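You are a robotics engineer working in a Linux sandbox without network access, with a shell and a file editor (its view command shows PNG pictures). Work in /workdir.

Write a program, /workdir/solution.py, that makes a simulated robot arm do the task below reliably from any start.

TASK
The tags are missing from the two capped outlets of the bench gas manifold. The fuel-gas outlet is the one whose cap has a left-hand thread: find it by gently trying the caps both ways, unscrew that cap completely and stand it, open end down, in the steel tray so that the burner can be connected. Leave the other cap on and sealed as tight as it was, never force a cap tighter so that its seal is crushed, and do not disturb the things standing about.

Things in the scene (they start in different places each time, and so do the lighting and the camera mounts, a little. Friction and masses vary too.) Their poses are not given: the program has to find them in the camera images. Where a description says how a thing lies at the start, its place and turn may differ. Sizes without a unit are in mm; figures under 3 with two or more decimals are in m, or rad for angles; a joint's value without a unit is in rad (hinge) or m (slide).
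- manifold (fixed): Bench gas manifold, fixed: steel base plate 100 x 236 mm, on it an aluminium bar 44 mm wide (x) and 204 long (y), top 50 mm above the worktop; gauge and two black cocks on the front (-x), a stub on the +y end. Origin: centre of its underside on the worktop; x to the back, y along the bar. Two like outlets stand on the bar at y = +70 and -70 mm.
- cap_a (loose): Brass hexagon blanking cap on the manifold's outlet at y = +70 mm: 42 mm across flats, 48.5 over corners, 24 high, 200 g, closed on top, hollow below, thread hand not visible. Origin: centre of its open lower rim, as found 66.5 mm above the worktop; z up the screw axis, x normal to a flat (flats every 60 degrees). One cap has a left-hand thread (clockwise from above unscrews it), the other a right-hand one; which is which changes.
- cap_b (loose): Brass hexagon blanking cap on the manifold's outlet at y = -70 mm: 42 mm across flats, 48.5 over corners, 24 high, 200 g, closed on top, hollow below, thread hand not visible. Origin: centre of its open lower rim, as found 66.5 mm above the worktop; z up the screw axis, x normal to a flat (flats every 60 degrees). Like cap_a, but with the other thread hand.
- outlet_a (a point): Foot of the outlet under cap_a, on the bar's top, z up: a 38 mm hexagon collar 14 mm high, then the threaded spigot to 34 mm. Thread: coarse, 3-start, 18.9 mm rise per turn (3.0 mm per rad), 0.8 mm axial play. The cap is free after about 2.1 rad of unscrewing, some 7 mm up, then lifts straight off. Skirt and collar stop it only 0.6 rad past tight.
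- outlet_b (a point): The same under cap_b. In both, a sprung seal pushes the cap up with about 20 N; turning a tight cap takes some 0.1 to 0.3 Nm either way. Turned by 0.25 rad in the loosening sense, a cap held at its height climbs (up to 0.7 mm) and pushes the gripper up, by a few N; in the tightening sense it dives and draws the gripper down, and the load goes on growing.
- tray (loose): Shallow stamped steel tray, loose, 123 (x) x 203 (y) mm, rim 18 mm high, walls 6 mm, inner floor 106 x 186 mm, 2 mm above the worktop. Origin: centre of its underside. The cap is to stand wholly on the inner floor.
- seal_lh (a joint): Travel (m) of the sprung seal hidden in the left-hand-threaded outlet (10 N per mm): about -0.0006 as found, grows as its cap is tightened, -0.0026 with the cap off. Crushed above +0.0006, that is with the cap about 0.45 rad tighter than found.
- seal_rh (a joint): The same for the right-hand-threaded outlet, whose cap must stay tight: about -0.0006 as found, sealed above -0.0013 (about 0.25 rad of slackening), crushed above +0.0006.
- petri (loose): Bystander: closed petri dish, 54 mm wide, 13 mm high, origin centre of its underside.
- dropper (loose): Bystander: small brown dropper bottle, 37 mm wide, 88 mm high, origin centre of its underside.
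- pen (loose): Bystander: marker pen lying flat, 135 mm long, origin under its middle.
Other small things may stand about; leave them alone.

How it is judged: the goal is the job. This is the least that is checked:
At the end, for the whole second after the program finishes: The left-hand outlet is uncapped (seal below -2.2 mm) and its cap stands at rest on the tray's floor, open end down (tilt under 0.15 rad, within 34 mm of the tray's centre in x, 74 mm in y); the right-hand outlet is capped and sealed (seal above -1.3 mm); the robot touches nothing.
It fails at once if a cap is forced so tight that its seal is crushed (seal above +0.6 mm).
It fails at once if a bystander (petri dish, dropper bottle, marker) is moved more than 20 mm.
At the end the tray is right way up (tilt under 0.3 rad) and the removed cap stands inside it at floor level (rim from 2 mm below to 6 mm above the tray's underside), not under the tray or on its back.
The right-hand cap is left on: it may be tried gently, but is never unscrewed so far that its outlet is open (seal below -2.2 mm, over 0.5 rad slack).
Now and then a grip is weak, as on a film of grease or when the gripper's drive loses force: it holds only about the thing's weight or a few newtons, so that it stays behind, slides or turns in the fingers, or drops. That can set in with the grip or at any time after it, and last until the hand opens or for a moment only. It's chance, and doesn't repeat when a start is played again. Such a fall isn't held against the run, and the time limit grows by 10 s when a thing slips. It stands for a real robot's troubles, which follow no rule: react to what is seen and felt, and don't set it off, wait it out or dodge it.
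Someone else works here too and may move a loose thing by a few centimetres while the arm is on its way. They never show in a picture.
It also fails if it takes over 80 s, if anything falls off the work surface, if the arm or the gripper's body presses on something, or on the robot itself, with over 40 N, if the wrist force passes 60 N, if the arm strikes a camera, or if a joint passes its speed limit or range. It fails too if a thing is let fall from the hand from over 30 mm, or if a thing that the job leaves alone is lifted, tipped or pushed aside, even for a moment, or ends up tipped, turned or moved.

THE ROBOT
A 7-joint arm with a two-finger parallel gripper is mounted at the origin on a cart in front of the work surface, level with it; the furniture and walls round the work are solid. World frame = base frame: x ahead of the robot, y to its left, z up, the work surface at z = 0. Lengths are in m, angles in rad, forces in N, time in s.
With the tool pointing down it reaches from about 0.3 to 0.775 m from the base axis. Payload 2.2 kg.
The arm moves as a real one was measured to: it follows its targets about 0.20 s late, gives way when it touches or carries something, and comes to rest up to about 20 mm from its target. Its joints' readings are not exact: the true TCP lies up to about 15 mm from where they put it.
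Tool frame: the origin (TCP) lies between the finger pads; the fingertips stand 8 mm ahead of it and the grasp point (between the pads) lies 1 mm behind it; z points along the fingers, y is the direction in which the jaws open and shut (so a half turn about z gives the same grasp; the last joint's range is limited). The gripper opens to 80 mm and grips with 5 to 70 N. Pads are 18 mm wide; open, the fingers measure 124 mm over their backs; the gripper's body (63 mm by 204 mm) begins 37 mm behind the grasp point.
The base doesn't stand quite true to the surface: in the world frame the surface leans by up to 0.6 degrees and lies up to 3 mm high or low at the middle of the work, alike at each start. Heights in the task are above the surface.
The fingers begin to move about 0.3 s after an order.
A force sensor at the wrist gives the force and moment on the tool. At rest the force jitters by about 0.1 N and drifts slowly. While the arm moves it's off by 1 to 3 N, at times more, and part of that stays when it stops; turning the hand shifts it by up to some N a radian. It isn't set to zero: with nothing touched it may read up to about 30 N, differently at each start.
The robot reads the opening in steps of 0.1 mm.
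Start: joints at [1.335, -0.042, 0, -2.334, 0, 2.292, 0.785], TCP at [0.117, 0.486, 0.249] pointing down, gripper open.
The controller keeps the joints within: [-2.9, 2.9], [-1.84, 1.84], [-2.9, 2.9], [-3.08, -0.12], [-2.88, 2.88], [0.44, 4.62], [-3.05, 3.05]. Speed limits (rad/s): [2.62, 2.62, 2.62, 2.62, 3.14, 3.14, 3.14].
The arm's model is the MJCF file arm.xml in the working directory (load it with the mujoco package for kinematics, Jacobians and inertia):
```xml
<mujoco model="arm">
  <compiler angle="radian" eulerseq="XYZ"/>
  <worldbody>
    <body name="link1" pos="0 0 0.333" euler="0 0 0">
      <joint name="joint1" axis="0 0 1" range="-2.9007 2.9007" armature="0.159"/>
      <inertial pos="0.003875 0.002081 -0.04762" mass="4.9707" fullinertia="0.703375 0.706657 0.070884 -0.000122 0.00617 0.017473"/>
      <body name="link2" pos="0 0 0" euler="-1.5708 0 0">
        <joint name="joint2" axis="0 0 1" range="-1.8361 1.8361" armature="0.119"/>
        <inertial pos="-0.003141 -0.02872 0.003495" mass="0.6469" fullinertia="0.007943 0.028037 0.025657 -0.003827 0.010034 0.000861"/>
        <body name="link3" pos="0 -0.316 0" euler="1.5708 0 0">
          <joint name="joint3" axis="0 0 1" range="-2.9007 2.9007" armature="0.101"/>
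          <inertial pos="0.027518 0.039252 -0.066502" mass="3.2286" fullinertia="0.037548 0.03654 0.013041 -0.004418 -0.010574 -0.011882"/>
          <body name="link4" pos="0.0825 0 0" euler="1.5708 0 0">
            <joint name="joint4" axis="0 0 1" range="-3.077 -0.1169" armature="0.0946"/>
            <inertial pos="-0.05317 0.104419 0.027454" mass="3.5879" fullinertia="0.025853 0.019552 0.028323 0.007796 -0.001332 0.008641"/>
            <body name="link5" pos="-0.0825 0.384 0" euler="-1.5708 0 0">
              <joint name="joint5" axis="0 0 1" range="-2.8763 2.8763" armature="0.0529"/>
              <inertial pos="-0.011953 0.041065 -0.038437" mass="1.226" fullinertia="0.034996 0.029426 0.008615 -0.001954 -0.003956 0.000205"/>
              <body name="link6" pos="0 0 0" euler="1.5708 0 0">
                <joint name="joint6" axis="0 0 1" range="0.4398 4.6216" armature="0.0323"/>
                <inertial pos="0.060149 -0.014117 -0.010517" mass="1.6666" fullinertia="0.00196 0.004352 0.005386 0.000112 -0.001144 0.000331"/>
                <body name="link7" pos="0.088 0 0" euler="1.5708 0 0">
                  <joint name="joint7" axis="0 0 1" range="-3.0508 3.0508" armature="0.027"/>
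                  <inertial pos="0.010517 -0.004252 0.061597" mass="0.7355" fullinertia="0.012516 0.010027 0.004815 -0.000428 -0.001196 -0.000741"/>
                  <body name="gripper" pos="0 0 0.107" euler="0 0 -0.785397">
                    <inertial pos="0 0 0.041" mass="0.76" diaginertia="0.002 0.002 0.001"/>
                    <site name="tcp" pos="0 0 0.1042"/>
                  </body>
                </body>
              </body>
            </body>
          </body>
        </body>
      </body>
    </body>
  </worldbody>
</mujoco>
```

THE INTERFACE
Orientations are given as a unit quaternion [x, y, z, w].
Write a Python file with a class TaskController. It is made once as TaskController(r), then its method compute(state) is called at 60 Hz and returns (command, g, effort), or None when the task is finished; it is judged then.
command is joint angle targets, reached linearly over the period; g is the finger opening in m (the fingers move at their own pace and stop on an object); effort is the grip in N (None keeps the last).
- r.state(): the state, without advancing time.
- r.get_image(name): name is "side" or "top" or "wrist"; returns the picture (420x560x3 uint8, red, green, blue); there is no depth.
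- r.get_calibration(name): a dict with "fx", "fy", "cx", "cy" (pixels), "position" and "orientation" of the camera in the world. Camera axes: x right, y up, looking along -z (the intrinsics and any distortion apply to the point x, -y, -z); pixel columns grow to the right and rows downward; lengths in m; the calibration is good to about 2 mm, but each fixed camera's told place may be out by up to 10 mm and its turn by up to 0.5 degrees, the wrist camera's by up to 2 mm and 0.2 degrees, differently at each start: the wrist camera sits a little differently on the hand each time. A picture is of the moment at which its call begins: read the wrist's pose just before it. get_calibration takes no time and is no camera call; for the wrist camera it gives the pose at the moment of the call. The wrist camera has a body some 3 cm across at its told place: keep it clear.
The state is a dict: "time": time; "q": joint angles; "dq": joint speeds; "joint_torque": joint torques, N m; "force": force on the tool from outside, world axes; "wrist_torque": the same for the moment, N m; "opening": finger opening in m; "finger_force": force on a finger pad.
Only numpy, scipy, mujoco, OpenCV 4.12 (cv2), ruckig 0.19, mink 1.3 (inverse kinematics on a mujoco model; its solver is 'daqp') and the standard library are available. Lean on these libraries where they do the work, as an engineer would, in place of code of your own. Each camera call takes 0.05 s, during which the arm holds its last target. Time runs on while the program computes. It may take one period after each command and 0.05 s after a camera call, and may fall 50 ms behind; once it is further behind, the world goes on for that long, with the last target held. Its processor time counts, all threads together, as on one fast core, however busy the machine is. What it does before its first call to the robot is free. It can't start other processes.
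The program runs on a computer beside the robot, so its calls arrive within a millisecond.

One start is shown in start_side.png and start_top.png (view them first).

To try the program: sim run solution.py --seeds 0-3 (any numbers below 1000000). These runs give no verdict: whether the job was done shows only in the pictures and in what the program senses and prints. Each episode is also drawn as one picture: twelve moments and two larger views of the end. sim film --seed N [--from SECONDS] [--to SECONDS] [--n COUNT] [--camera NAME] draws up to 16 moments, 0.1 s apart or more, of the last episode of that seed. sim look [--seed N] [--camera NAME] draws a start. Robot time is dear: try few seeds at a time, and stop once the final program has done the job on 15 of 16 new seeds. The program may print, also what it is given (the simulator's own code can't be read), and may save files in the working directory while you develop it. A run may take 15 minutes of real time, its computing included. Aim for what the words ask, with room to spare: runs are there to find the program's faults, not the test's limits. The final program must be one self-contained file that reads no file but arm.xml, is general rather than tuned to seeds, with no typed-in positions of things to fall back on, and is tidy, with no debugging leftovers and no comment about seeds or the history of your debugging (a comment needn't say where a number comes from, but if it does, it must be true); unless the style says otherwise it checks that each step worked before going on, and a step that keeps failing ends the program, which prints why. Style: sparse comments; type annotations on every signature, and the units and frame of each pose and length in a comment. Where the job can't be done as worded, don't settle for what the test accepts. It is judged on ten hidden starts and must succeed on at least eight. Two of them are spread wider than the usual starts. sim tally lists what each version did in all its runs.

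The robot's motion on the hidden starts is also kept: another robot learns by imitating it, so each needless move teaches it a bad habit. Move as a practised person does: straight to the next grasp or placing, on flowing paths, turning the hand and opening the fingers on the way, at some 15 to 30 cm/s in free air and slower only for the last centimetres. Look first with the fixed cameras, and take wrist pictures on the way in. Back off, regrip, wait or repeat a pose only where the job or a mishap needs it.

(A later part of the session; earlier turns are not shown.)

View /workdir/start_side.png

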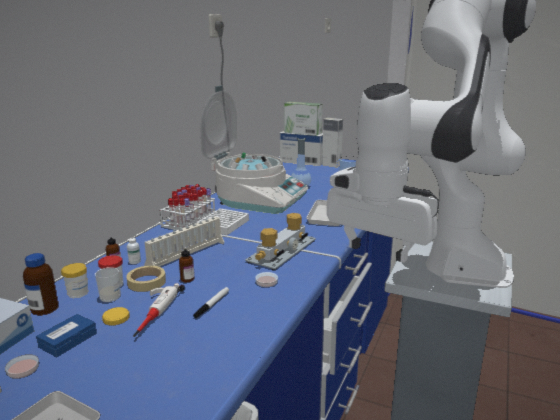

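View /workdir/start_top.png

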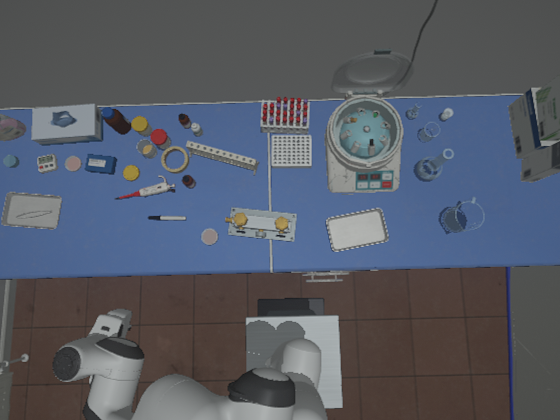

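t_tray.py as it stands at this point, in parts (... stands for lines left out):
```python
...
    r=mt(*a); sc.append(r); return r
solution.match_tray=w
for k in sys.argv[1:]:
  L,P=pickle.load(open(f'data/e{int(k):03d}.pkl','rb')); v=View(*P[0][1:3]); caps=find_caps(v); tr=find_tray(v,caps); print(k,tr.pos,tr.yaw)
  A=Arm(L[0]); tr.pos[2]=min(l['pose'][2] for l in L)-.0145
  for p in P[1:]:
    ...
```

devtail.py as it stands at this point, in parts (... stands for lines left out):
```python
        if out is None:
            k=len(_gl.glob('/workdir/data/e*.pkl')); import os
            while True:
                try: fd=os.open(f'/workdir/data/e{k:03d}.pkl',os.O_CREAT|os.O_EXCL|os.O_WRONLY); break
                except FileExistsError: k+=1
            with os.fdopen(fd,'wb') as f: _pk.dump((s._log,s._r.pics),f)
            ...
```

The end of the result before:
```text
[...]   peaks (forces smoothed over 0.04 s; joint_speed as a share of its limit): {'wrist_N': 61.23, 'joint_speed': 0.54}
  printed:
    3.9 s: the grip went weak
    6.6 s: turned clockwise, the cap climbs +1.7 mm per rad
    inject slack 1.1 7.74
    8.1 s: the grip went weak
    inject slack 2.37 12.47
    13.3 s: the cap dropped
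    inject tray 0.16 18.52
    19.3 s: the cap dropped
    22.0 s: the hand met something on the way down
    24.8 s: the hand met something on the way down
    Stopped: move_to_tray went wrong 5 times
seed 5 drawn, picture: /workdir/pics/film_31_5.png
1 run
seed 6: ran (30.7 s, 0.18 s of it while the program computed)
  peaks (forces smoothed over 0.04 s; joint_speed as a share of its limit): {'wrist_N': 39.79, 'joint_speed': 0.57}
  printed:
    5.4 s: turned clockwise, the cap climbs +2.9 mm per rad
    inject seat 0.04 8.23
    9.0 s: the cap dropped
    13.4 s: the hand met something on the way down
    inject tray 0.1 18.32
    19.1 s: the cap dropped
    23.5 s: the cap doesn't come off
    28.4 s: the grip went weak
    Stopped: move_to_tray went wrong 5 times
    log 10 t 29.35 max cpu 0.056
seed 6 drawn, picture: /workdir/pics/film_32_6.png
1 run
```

```bash
cd /workdir; python show.py 10 8 30; sim film --seed 5 --from 18.8 --to 25 --n 16 --camera wrist
```

View /workdir/pics/p.png

View /workdir/pics/m.png

View /workdir/pics/film_31_5.png

```text
picture: /workdir/pics/part_0_5.png
```

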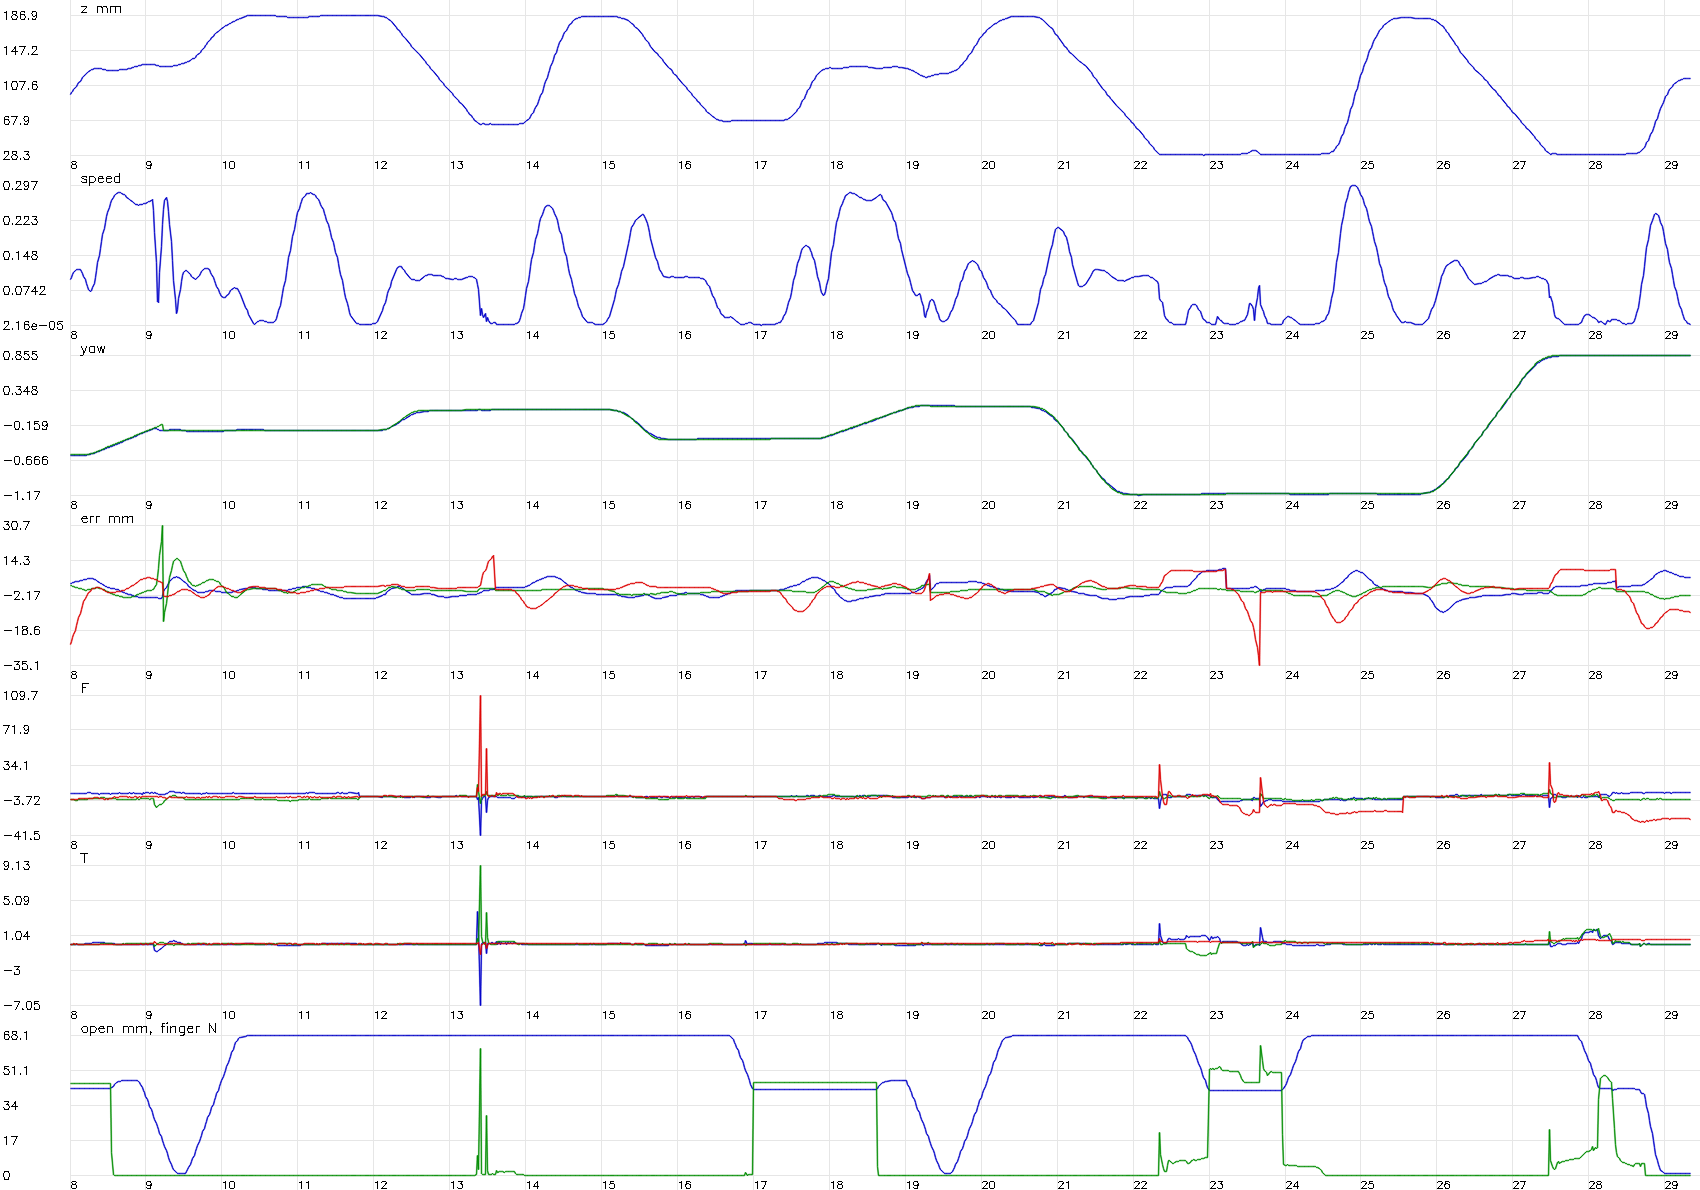

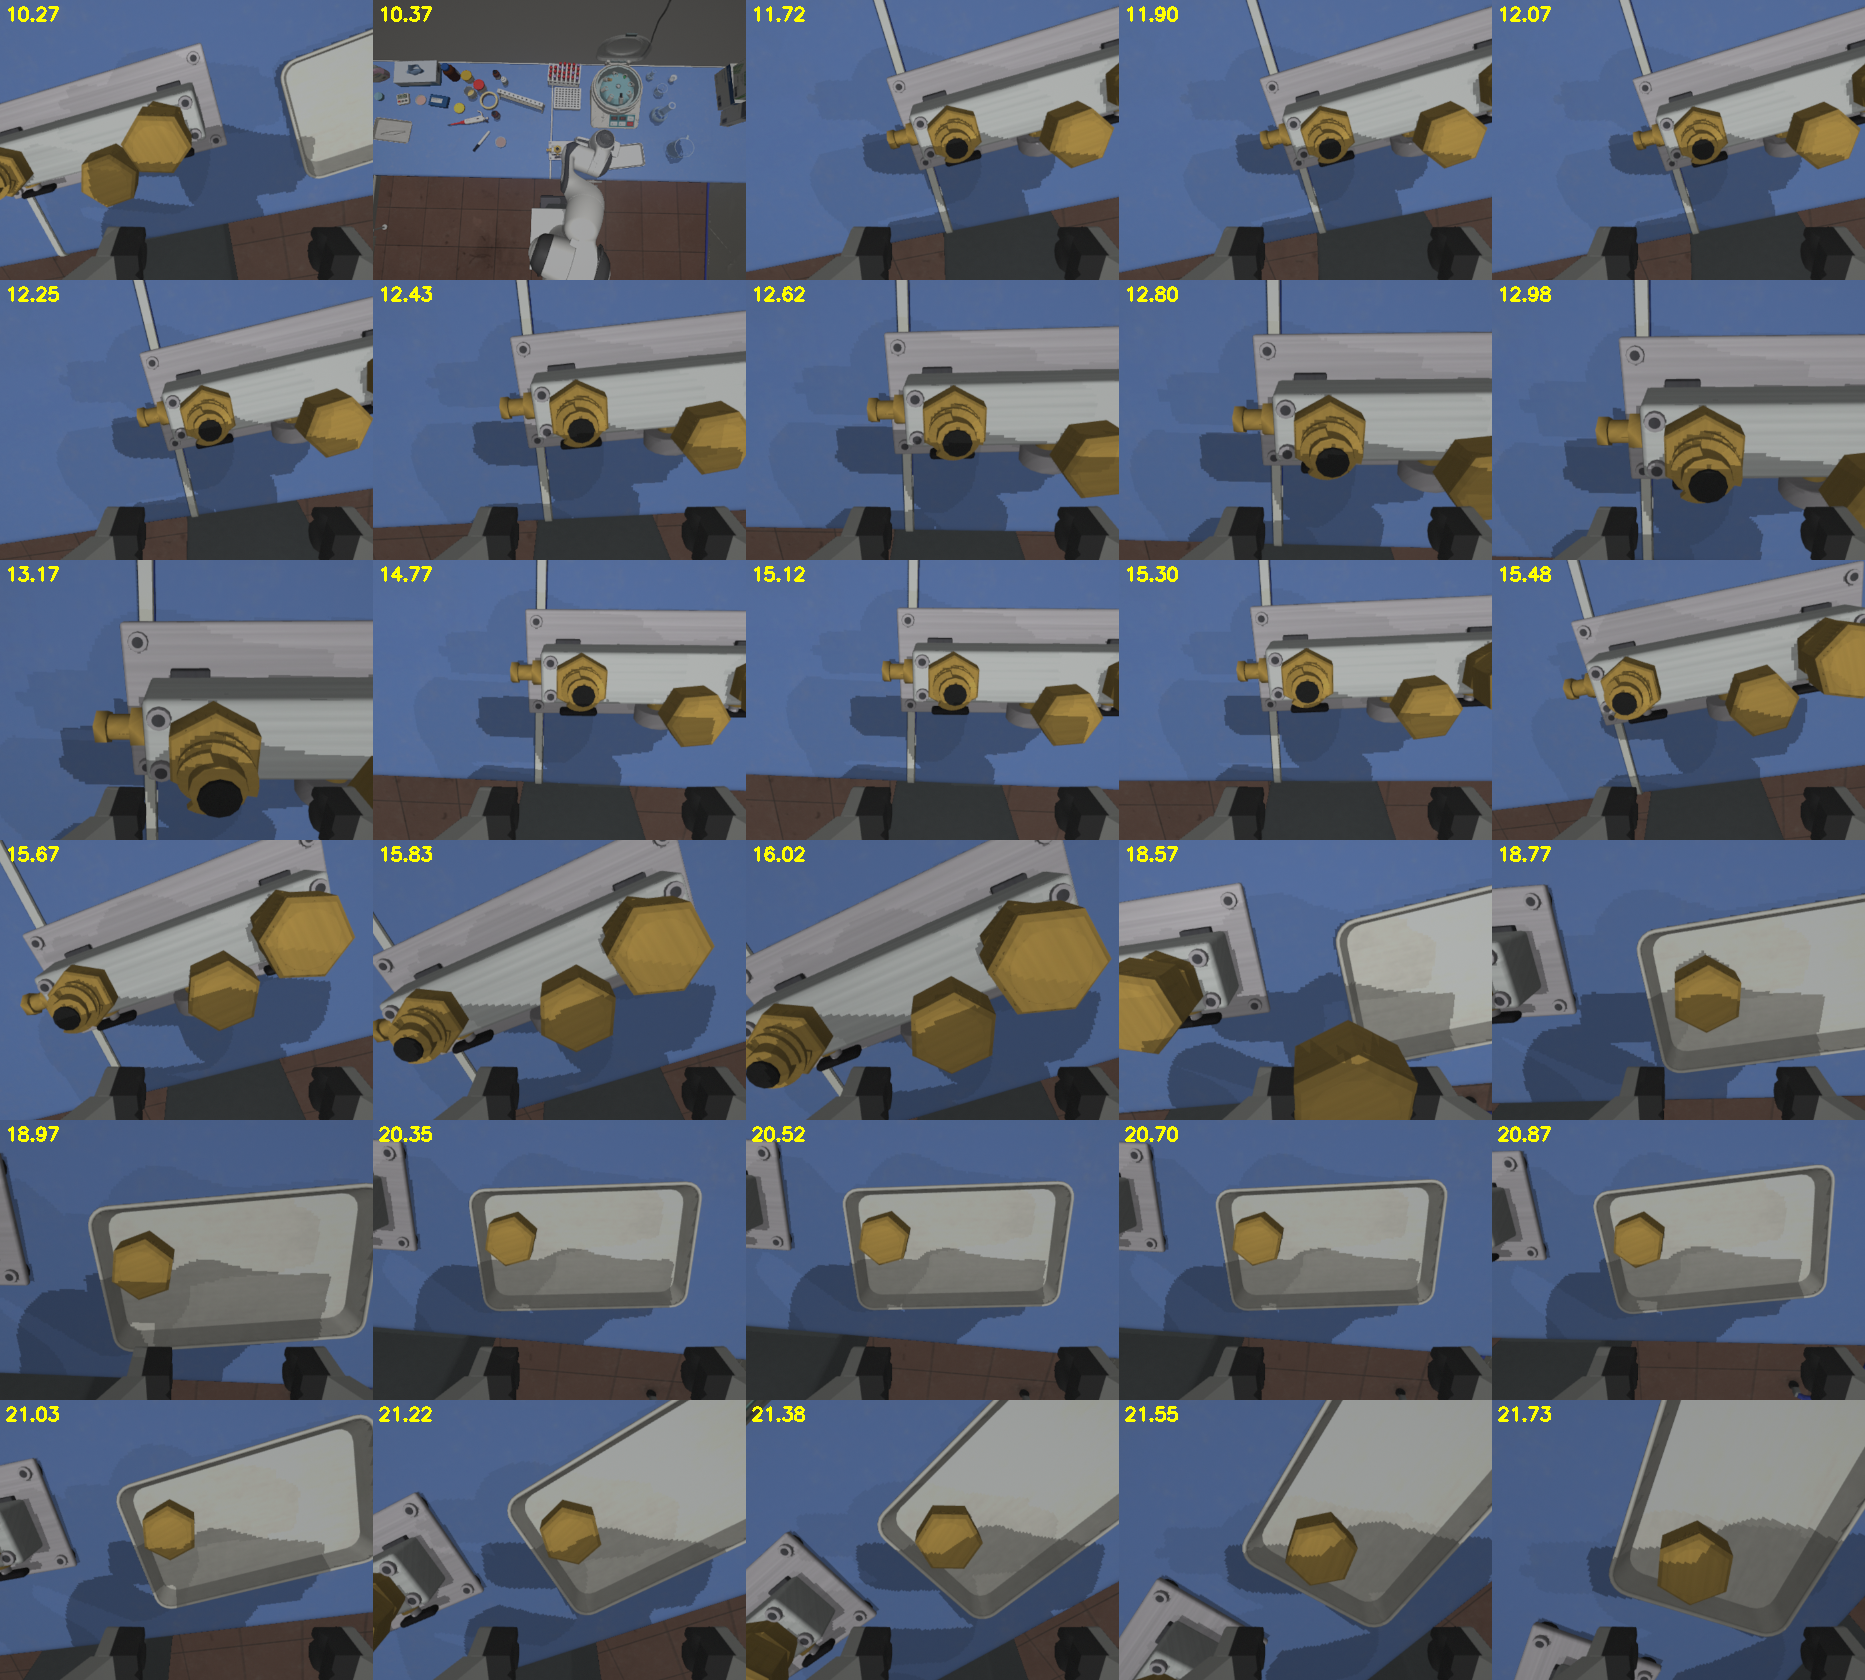

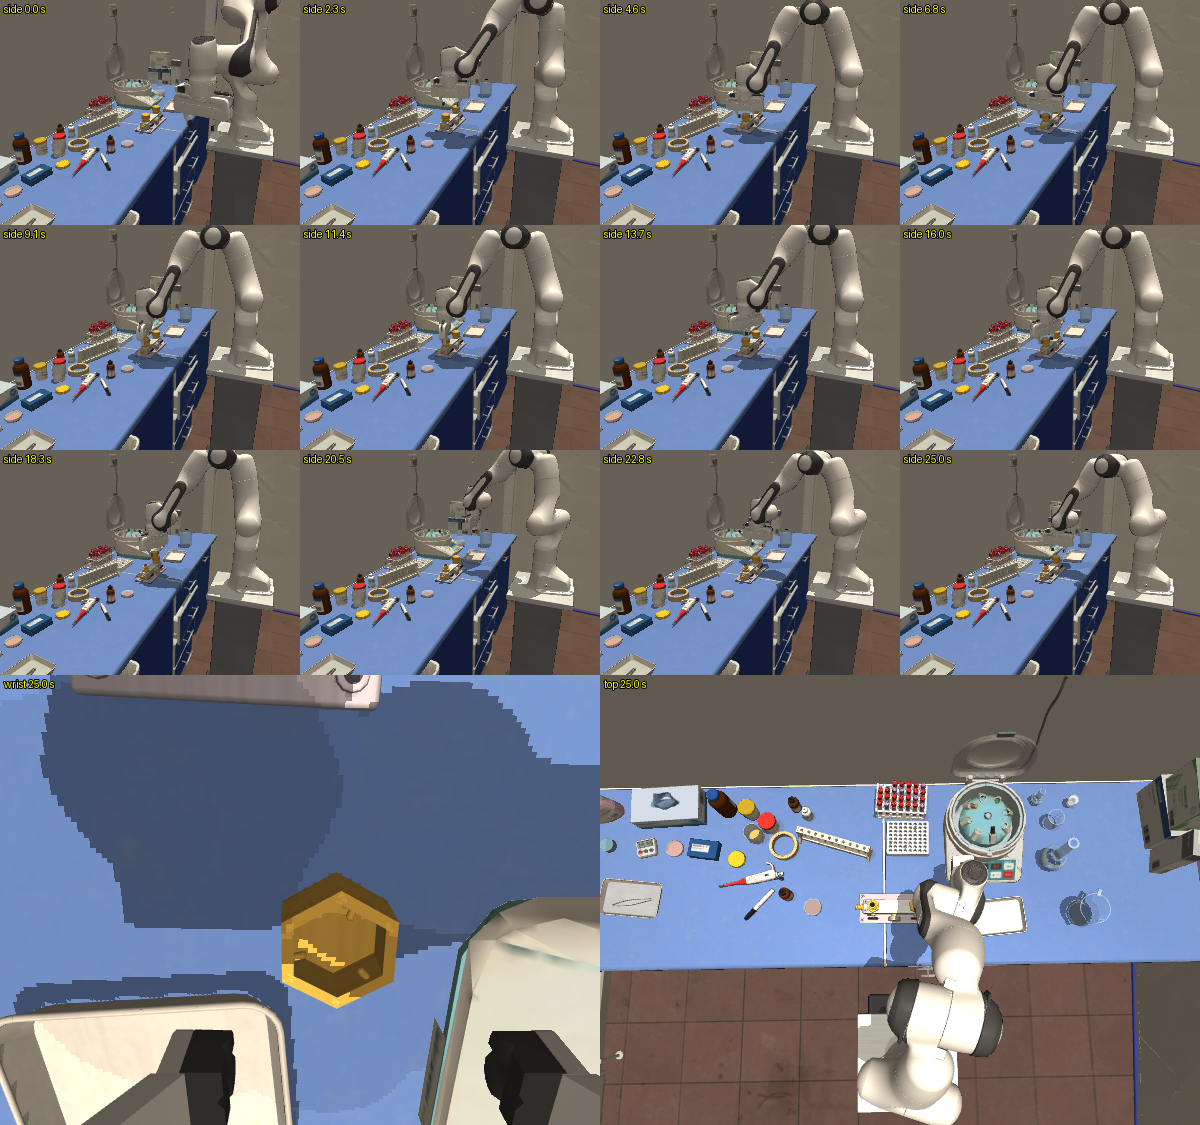

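```bash
cd /workdir; python - <<'E'
s=open('solution.py').read()
def rep(a,b,n=1):
    global s
    assert s.count(a)==n,(a,s.count(a))
    s=s.replace(a,b)
def swap(a,b,new):
    global s
    i=s.index(a); j=s.index(b,i) if b else len(s); s=s[:i]+new+s[j:]
rep("ATTEMPTS = 5","ATTEMPTS = 7")
rep("OPEN = 0.068","OPEN = 0.064")
rep("GRIP = 45.0  # N\n","GRIP = 45.0  # N\nFIRM = 0.92 * GRIP  # N, the least a sound grip reads\n")
rep("max(self.grips) < 0.6 * GRIP","max(self.grips) < FIRM")
rep("    found_yaw: float | None = None","    lean: float = 0.0  # rad from upright\n    found_yaw: float | None = None")
rep('''        self.dark = green < 72
''','''        self.green = green
        self.hidden = np.ones(green.shape, np.uint8)  # where an outline isn't the thing's own
        self.hidden[2:-2, 2:-2] = 0
''')
rep("& ~self.worktop & ~self.dark","& ~self.worktop & (green > 55)")
rep('''    def sample(self''','''    def hide(self, corners: Array) -> None:
        """Blank out the brass of a known convex thing, given by its corners (m, world)."""
        hull = cv2.convexHull(self.project(corners).astype(np.int32))
        cv2.fillConvexPoly(self.brass, hull, 0)
        cv2.polylines(self.hidden, [hull], True, 1, 7)

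    def sample(self''')
swap("def brass_outlines","# ---------------------------------------------------------------- motion",'''def brass_outlines(view: View, z: float) -> list[tuple[Array, Array]]:
    """For each big brass patch: the place (m, world) of a cap with its rim at z, and the outline (pixels)."""
    mask = cv2.morphologyEx(view.brass, cv2.MORPH_OPEN, np.ones((5, 5)))
    patches = []
    for contour in cv2.findContours(mask, cv2.RETR_EXTERNAL, cv2.CHAIN_APPROX_NONE)[0]:
        m, outline = cv2.moments(contour), contour[:, 0]
        own = view.hidden[outline[:, 1], outline[:, 0]] == 0
        if m["m00"] > 1800 and own.mean() > 0.7:
            middle = view.unproject(np.array([m["m10"], m["m01"]]) / m["m00"], z + 0.008)
            patches.append((middle - 0.008 * UP, outline[own][::max(own.sum() // 80, 1)].astype(float)))
    return patches


def fit_outline(view: View, outline: Array, cap: Cap) -> Cap | None:
    """The cap, posed so as to cast an outline, if it can. Off its outlet it may lean."""
    collar = COLLAR_SHAPE @ rot_z(cap.bar_yaw).T - LEAD * min(cap.slack, THREAD_ANGLE) * UP

    def misfit(x: Array) -> Array:
        corners = CAP_SHAPE @ rot_z(x[3]).T
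        if len(x) > 4:
            corners = Rotation.from_rotvec([*x[4:], 0.0]).apply(corners)
        distance = hull_distance(outline, view.project(corners + x[:3]))
        if cap.on_outlet:
            distance = np.minimum(distance, hull_distance(outline, view.project(collar + x[:3])))
        return distance + 0.3  # the outline runs through the last pixels inside

    def solve(x: Array, scale: float, steps: int) -> OptimizeResult:
        return least_squares(misfit, x, loss="cauchy", f_scale=scale, max_nfev=steps,
                             x_scale=[1e-3, 1e-3, 1e-3, 0.05, 0.05, 0.05][:len(x)])

    rough = min((solve(np.append(cap.pos, yaw), 3.0, 6) for yaw in SIXTH * np.arange(3) / 3),
                key=lambda fit: fit.cost)
    fit = solve(rough.x, 0.8, 10)
    if not cap.on_outlet and np.mean(np.abs(fit.fun) < 1.0) < 0.9:
        fit = solve(np.append(fit.x, [0.0, 0.0]), 1.0, 12)
    tolerance = 2.5 if cap.on_outlet and cap.slack > 0.5 else 1.3  # pixels: a slack cap rocks
    if np.mean(np.abs(fit.fun) < tolerance) < 0.62:
        return None
    return replace(cap, pos=fit.x[:3], yaw=nearest(fit.x[3], cap.yaw, SIXTH), lean=np.linalg.norm(fit.x[4:]))


def refit_cap(view: View, cap: Cap) -> Cap | None:
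    """The cap as a wrist picture shows it, near where it was last seen."""
    patches = [(level_distance(place, cap.pos), place, outline)
               for place, outline in brass_outlines(view, cap.pos[2])]
    for distance, place, outline in sorted(patches, key=lambda patch: patch[0])[:2]:
        fit = fit_outline(view, outline, replace(cap, pos=place)) if distance < 0.05 else None
        if fit is not None and abs(fit.pos[2] - cap.pos[2]) < 0.025:
            return fit
    return None


def open_end_up(view: View, cap: Cap) -> bool:
    """True if the shaded wall of the hollow shows just inside the far edges of a level cap's top."""
    ratios = []
    for yaw in cap.yaw + SIXTH * np.arange(6):
        outward, along = rot_z(yaw).T[:2]
        if outward @ (cap.pos - view.pos) > 0.3 * level_distance(cap.pos, view.pos):
            line = cap.pos + CAP_HEIGHT * UP + np.linspace(-0.007, 0.007, 9)[:, None] * along
            edge, inside = view.sample(view.green, np.array([line + 0.018 * outward, line + 0.0135 * outward]))
            ratios.extend(inside / (edge + 1))
    return bool(np.percentile(ratios, 75) < 0.88)


''')
rep("        self.tray: Tray\n","        self.tray: Tray\n        self.overview: View\n")
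rep('''            view = yield from self.look("top")
            self.caps = find_caps(view)
            self.tray = find_tray(view, self.caps)
''','''            self.overview = yield from self.look("top")
            self.caps = find_caps(self.overview)
            self.tray = find_tray(self.overview, self.caps)
''')
rep('''            print(f"Stopped: {reason}")
        yield from self.finish()''','''            print(f"Stopped: {reason}")
            self.arm.halt()
        yield from self.finish(-0.05)''')
rep('''    def above(self''','''    def hide_outlets(self, view: View) -> View:
        for cap in self.caps:
            shape = np.vstack([CAP_SHAPE, COLLAR_SHAPE]) * [1.1, 1.1, 1.0]
            shape = shape if cap.on_outlet else shape * [0.9, 0.9, 0.75]
            view.hide(np.vstack([shape @ rot_z(yaw).T for yaw in (0.0, SIXTH / 2)]) + cap.seat)
        return view

    def above(self''')
rep('''        if self.state["opening"] < CAP_WIDTH - 0.006:
            raise Mishap("the cap dropped")''','''        if self.state["opening"] < CAP_WIDTH - 0.006:
            if self.arm.climb < -0.02:
                self.arm.halt()
            raise Mishap("the cap dropped")''')
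rep('''        return bool((np.abs(offset[:2]) < FLOOR_HALF - 0.027).all() and offset[2] < 0.011)''',
'''        within_walls = (np.abs(offset[:2]) < FLOOR_HALF - 0.016).all()
        return bool(within_walls and offset[2] < TRAY_FLOOR + 0.008 and cap.lean < 0.12)''')
swap("                fit = refit_cap((yield from self.look(\"wrist\")), cap)\n                if fit is not None:\n                    turn","            if arm.time_left() < -0.8:",'''                view = yield from self.look("wrist")
                fit = refit_cap(view if cap.on_outlet else self.hide_outlets(view), cap)
                if fit is not None:
                    agrees = abs(fit.yaw - cap.yaw) < 0.08 and np.linalg.norm(fit.pos - cap.pos) < 0.008
                    if agrees or sightings < 2 or not cap.on_outlet:
                        cap.move_to(fit)
                        if cap.on_outlet:
                            yaw = nearest(cap.yaw + np.pi / 2, yaw if sightings and agrees else wish, SIXTH)
                        sightings, changed = sightings + 1 if agrees else 1, True
            if not falling and level_distance(arm.planned()[0], cap.pos) < 0.05:
                falling = changed = True
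                self.zero_force()
            if not (cap.on_outlet or wary) and arm.planned()[0, 2] < cap.seat[2] + 0.02:
                wary = changed = True  # the hand's body is getting down among things
            if changed:
                height = HOVER if not falling else 0.045 if sightings < 2 else 0.0
                arm.aim(cap.pos + (GRASP_HEIGHT + height) * UP, yaw, rise=0.04 if wary else 0.1)
            if falling and np.linalg.norm(self.force()) > (7 if wary else 14):
                arm.halt()
                self.blocked.append(yaw)
                raise Mishap("the hand met something on the way down")
''')
rep("yaw, sightings, falling = wish, 0, False","yaw, sightings, falling, wary = wish, 0, False, False")
rep("        arm.aim(cap.pos + (GRASP_HEIGHT + HOVER) * UP, yaw)\n","        hover = max(HOVER, cap.seat[2] + 0.035 - cap.pos[2])\n        arm.aim(cap.pos + (GRASP_HEIGHT + hover) * UP, yaw)\n")
rep("height = HOVER if not falling else 0.045 if","height = hover if not falling else hover - 0.035 if")
rep("        self.caps: list[Cap] = []\n","        self.blocked: list[float] = []  # rad, world: hand yaws that met something\n        self.caps: list[Cap] = []\n")
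rep('''        return 0.0 if self.found_yaw is None else self.found_yaw - self.yaw
''','''        return 0.0 if self.found_yaw is None else self.found_yaw - self.yaw

    def move_to(self, seen: "Cap") -> None:
        self.pos, self.yaw, self.lean, self.on_outlet = seen.pos, seen.yaw, seen.lean, seen.on_outlet
''')
swap("    def grasp_yaw(","    def close(",'''    def grasp_yaw(self, cap: Cap) -> float:
        """A hand yaw (rad, world) with room to unscrew or, for a fallen cap, clear of what is near."""
        if cap.on_outlet:
            return START_YAW - np.clip(cap.slack, 0.0, START_YAW)
        # m, from the cap along the hand's axes
        body = grid(np.array([0.0, 0.0, 0.05]), (0.036, 0.108), 0.006)
        fingers = grid(np.zeros(3), (0.012, 0.051), 0.003)

        def beyond_tray(points: Array) -> Array:
            return (np.abs((points - self.tray.pos) @ rot_z(self.tray.yaw))[..., :2] - TRAY_HALF).max(-1)

        def cost(yaw: float) -> float:
            over, tips = (part @ rot_z(yaw).T + cap.pos for part in (body, fingers))
            clutter = self.overview.sample(~self.overview.worktop, over) * (beyond_tray(over) > 0.01)
            on_rim = np.abs(beyond_tray(tips) + 0.004) < 0.007
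            on_outlet = sum(np.linalg.norm((tips - c.seat)[..., :2], axis=-1) < 0.028 for c in self.caps)
            low = cap.pos[2] < cap.seat[2] - 0.03
            askew = abs(nearest(cap.yaw + np.pi / 2, yaw, SIXTH) - yaw)  # the closing pads square it up
            tried = sum(abs(nearest(old, yaw, np.pi) - yaw) < 0.3 for old in self.blocked)
            return (low * 2 * clutter.mean() + 4 * (on_rim + on_outlet).mean() + 0.4 * askew + tried
                    + 0.03 * abs(yaw - self.arm.pose[3]))

        square = nearest(cap.yaw + np.pi / 2, 0.4, SIXTH) + SIXTH * np.arange(-1, 3)
        return min((yaw + off for yaw in square for off in (-0.25, 0.0, 0.25)), key=cost)

''')
rep('''        while min(self.grips) < 0.8 * GRIP and arm.time < deadline:''','''        while (min(self.grips) < FIRM or self.state["opening"] > CAP_WIDTH + 0.001) and arm.time < deadline:''')
rep("deadline = arm.time + 1.5\n        while self.state[\"opening\"] > CAP_WIDTH + 0.012","deadline = arm.time + 1.1\n        while self.state[\"opening\"] > CAP_WIDTH + 0.012")
rep('''            cap.yaw = nearest(fit[3], cap.yaw, SIXTH)
        how''','''            cap.yaw = fit.yaw
        how''')
swap("        seen = falling = False\n","            if arm.time_left() < -1.4",'''        seen = falling = False
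        height = arm.goal[2]
        arm.aim(np.append(self.tray.pos[:2], height), self.tray.yaw)
        while not (falling and self.force()[2] > (3.0 if seen and abs(arm.climb) < 0.012 else 10.0)):
            yield
            self.check_carried(cap)
            changed, clearance = False, cap.pos[2] - self.tray.pos[2]
            if (clearance > 0.06 and level_distance(arm.pose, self.tray.pos) < 0.075
                    and arm.time - self.last_picture > 0.1):
                tray = refit_tray((yield from self.look("wrist")), self.tray)
                if tray is not None:
                    self.tray, seen, changed = tray, True, True
            if not falling and level_distance(arm.planned()[0], self.tray.pos) < 0.05:
                falling = changed = True
                self.zero_force()
            if changed and falling and seen:
                goal = self.tray.pos + (TRAY_FLOOR + GRASP_HEIGHT + 0.012) * UP
                arm.aim(goal, self.tray.yaw, rise=0.14, creep=0.028)
            elif changed:
                arm.aim(np.append(self.tray.pos[:2], height - 0.025 * falling), self.tray.yaw, rise=0.14)
''')
rep("""not felt" if falling else""","""not felt" if seen else""")
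rep("while not (falling and self.force()[2] > (3.0 if seen and abs(arm.climb) < 0.012 else 10.0)):","while not (falling and self.force()[2] > (3.0 if low and abs(arm.climb) < 0.012 else 10.0)):")
rep("        seen = falling = False\n","        seen = falling = low = False\n")
rep("            changed, clearance = False, cap.pos[2] - self.tray.pos[2]\n","            clearance = cap.pos[2] - self.tray.pos[2]\n            changed, low = False, clearance < 0.022\n")
rep('''            cap.pos, cap.yaw = fit[:3], fit[3]
''','''            cap.move_to(fit)
''')
swap("    def recover(",None,'''    def recover(self, cap: Cap) -> Steps:
        """Grip again on the spot if the pads still face the flats; else back off and find the cap."""
        arm = self.arm
        if arm.in_contact:
            arm.halt()
            yield from self.finish(-0.1)
            in_place = abs(self.above(cap)) < 0.004 and abs(self.state["opening"] - CAP_WIDTH) < 0.0015
            room = not cap.on_outlet or arm.pose[3] - (FREE_ANGLE - cap.slack) > -1.4
            yield from self.release(0.013)
            if in_place and room:
                yield from self.close(cap)
                return
        self.opening, self.holding = OPEN, False
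        height = cap.seat[2] + GRASP_HEIGHT + HOVER + (0.0 if cap.on_outlet else 0.02)
        arm.aim(np.append(cap.pos[:2], height), arm.pose[3], rise=0.2)
        yield from self.finish(0.4 if cap.on_outlet else 0.1)
        if not cap.on_outlet:
            yield from self.search(cap)

    def search(self, cap: Cap) -> Steps:
        """Find a cap that has left the hand: under the hand, or else where the top camera points."""
        arm = self.arm
        for _ in range(3):
            view = yield from self.look("wrist")
            if level_distance(arm.pose, self.tray.pos) < 0.2:
                self.tray = refit_tray(view, self.tray) or self.tray
            fit = self.spot(view, cap)
            if fit is not None:
                cap.move_to(fit)
                if cap.lean > 0.7:
                    raise Failure("the cap fell on its side, and the hand can't right it")
                if not cap.on_outlet and open_end_up(view, cap):
                    raise Failure("the cap fell open end up, and the hand can't right it")
                return
            discs = brass_discs((yield from self.look("top")), CAP_HEIGHT)
            places = [p for _, p in discs if min(level_distance(p, c.seat) for c in self.caps) > 0.045]
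            place = min(places, key=lambda p: level_distance(p, cap.pos), default=cap.seat)
            arm.aim(np.append(place[:2], arm.goal[2]), arm.goal[3])
            yield from self.finish(0.1)
        raise Failure("the fallen cap is not seen standing anywhere")

    def spot(self, view: View, cap: Cap) -> Cap | None:
        """The cap, if a wrist picture shows it back on its outlet, or on the bench or the bar."""
        fit = refit_cap(view, replace(cap, pos=cap.seat + 0.005 * UP, on_outlet=True))
        if fit is not None and level_distance(fit.pos, cap.seat) < 0.008 and fit.pos[2] > cap.seat[2] - 0.004:
            return fit
        self.hide_outlets(view)
        for z in cap.seat[2] - CAP_SEAT + np.array([0.0, 0.05]):
            for place, outline in brass_outlines(view, z):
                fit = fit_outline(view, outline, replace(cap, pos=place))
                if fit is not None and -0.012 < fit.pos[2] - z < 0.04:
                    return fit
        return None
''')
open('solution.py','w').write(s)
E
cat > t_spot.py <<'E'
from solution import *
import pickle,sys,time
np.set_printoptions(precision=4,suppress=True)
for k in sys.argv[1:]:
  L,P=pickle.load(open(f'data/e{int(k):03d}.pkl','rb')); T=TaskController.__new__(TaskController); T.overview=View(*P[0][1:3]); T.caps=find_caps(T.overview); T.tray=find_tray(T.overview,T.caps)
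  f=None
  for p in P[1:]:
    f=refit_cap(View(*p[1:3]),T.caps[0])
    if f and p[3]['time']>2.6: break
  T.caps[0].move_to(f); T.register(T.caps[0]); c=T.caps[0]; c.on_outlet=False; c.found_yaw=c.yaw+2.4
  ff=np.array([l['finger_force'] for l in L]); print(k,c.seat,np.percentile(ff[ff>35],[1,5,50]))
  for p in P:
    if p[0]=='wrist' and p[3]['time']>9:
        v=View(*p[1:3]); t=time.time(); f=T.spot(v,c); print('  ',round(p[3]['time'],2),f and (f.pos,round(float(f.lean),2),f.on_outlet,open_end_up(v,f),T.stands_in_tray(f)),round(time.time()-t,2))
E
python t_spot.py 10; python t_tray.py 4 9; python - <<'E'
import pickle,numpy as np
for k in (2,4,5,6,8,9):
    L,P=pickle.load(open(f'/workdir/data/e{k:03d}.pkl','rb')); ff=np.array([l['finger_force'] for l in L]); m=np.max([ff[:-2],ff[1:-1],ff[2:]],0); print(k,np.sort(m[m>30])[:6].round(1))
E
```

```text
10 [0.46   0.0256 0.0711] [44.5    44.5135 44.6718]
   10.27 (array([ 0.4274, -0.0678,  0.0512]), 0.0, False, False, False) 0.05
   11.72 (array([ 0.4339, -0.069 ,  0.0553]), 0.05, False, False, False) 0.11
   11.9 (array([ 0.4338, -0.0692,  0.0549]), 0.05, False, False, False) 0.11
   12.07 (array([ 0.434 , -0.0691,  0.0551]), 0.07, False, False, False) 0.1
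   12.25 (array([ 0.4342, -0.0688,  0.0553]), 0.05, False, False, False) 0.1
   12.43 (array([ 0.4342, -0.0684,  0.0548]), 0.03, False, False, False) 0.1
   12.62 (array([ 0.4348, -0.0677,  0.0553]), 0.04, False, False, False) 0.08
   12.8 None 0.11
   12.98 None 0.14
   13.17 None 0.14
   14.77 (array([ 0.434 , -0.0701,  0.054 ]), 0.02, False, False, False) 0.1
   15.12 (array([ 0.434 , -0.0702,  0.054 ]), 0.02, False, False, False) 0.1
   15.3 (array([ 0.4338, -0.0697,  0.0542]), 0.01, False, False, False) 0.1
   15.48 (array([ 0.4324, -0.0682,  0.0547]), 0.03, False, False, False) 0.1
   15.67 (array([ 0.4314, -0.0668,  0.0541]), 0.0, False, False, False) 0.1
   15.83 (array([ 0.4309, -0.066 ,  0.0541]), 0.0, False, False, False) 0.1
   16.02 (array([ 0.431 , -0.0654,  0.0545]), 0.0, False, False, False) 0.1
   18.57 None 0.0
   18.77 (array([ 0.4356, -0.2719,  0.0265]), 0.0, False, False, False) 0.03
   18.97 (array([ 0.4309, -0.2626,  0.0042]), 0.0, False, False, True) 0.02
   20.35 (array([ 0.4292, -0.2647,  0.0036]), 0.0, False, False, True) 0.03
   20.52 (array([ 0.4291, -0.2648,  0.0034]), 0.0, False, False, True) 0.03
   20.7 (array([ 0.4291, -0.2648,  0.0035]), 0.0, False, False, True) 0.03
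   20.87 (array([ 0.4294, -0.2644,  0.0036]), 0.0, False, False, True) 0.03
   21.03 (array([ 0.4302, -0.2635,  0.0038]), 0.0, False, False, True) 0.03
   21.22 (array([ 0.4311, -0.2625,  0.0043]), 0.0, False, False, True) 0.02
   21.38 (array([ 0.4312, -0.2612,  0.0048]), 0.0, False, False, True) 0.02
   21.55 (array([ 0.4314, -0.2601,  0.005 ]), 0.0, False, False, True) 0.02
   21.73 (array([ 0.4319, -0.2591,  0.0057]), 0.0, False, False, True) 0.02
   21.92 (array([ 0.4321, -0.2583,  0.0057]), 0.0, False, False, True) 0.02
   22.08 (array([ 0.4323, -0.2579,  0.0059]), 0.0, False, False, True) 0.02
   25.48 (array([ 0.4482, -0.2567,  0.0048]), 0.0, False, False, True) 0.03
   25.67 (array([ 0.4482, -0.2567,  0.0047]), 0.0, False, False, True) 0.02
   25.83 (array([ 0.4482, -0.2567,  0.0048]), 0.0, False, False, True) 0.02
   26.0 (array([ 0.4483, -0.2569,  0.0048]), 0.0, False, False, True) 0.02
   26.18 (array([ 0.4483, -0.257 ,  0.0043]), 0.0, False, False, True) 0.02
   26.35 (array([ 0.4491, -0.2573,  0.0054]), 0.0, False, False, True) 0.02
   26.52 (array([ 0.4495, -0.2572,  0.0049]), 0.0, False, False, True) 0.02
   26.7 (array([ 0.4506, -0.2573,  0.0055]), 0.0, False, False, True) 0.02
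   26.87 (array([ 0.4512, -0.2573,  0.0053]), 0.0, False, False, True) 0.02
   27.03 (array([ 0.4523, -0.2569,  0.0057]), 0.0, False, False, True) 0.02
   27.22 (array([ 0.4532, -0.2563,  0.0059]), 0.0, False, False, True) 0.02
4 [ 0.4  -0.37  0.  ] -0.125
   15.16 0.096 [ 0.404 -0.386  0.002] -0.2 0.41 105.0
   15.38 0.054 [ 0.408 -0.386  0.002] -0.12 0.59 97.0
   15.61 0.017 [ 0.408 -0.39   0.002] -0.05 0.69 90.0
   15.84 0.009 [ 0.408 -0.39   0.002] -0.05 0.69 89.0
   18.57 0.004 [ 0.404 -0.394  0.002] -0.05 0.75 66.0
9 [ 0.42  -0.285  0.   ] -0.25
   15.86 0.115 [ 0.42  -0.289  0.003] -0.25 0.35 0.0
   16.06 0.064 [ 0.42  -0.285  0.003] -0.25 0.5 97.0
   16.26 0.028 [ 0.42  -0.293  0.003] -0.25 0.64 92.0
   16.46 0.014 [ 0.416 -0.297  0.003] -0.18 0.7 90.0
   16.66 0.006 [ 0.42  -0.293  0.003] -0.18 0.65 89.0
   19.34 0.003 [ 0.416 -0.297  0.003] -0.25 0.76 70.0
2 [44.7 44.7 44.7 44.7 44.7 44.7]
4 [44.5 44.5 44.5 44.5 44.5 44.5]
5 [44.2 44.2 44.2 44.2 44.2 44.2]
6 [45. 45. 45. 45. 45. 45.]
8 [33.7 44.5 44.5 44.5 44.5 44.5]
9 [33.7 44.6 44.6 44.7 44.7 44.7]
```

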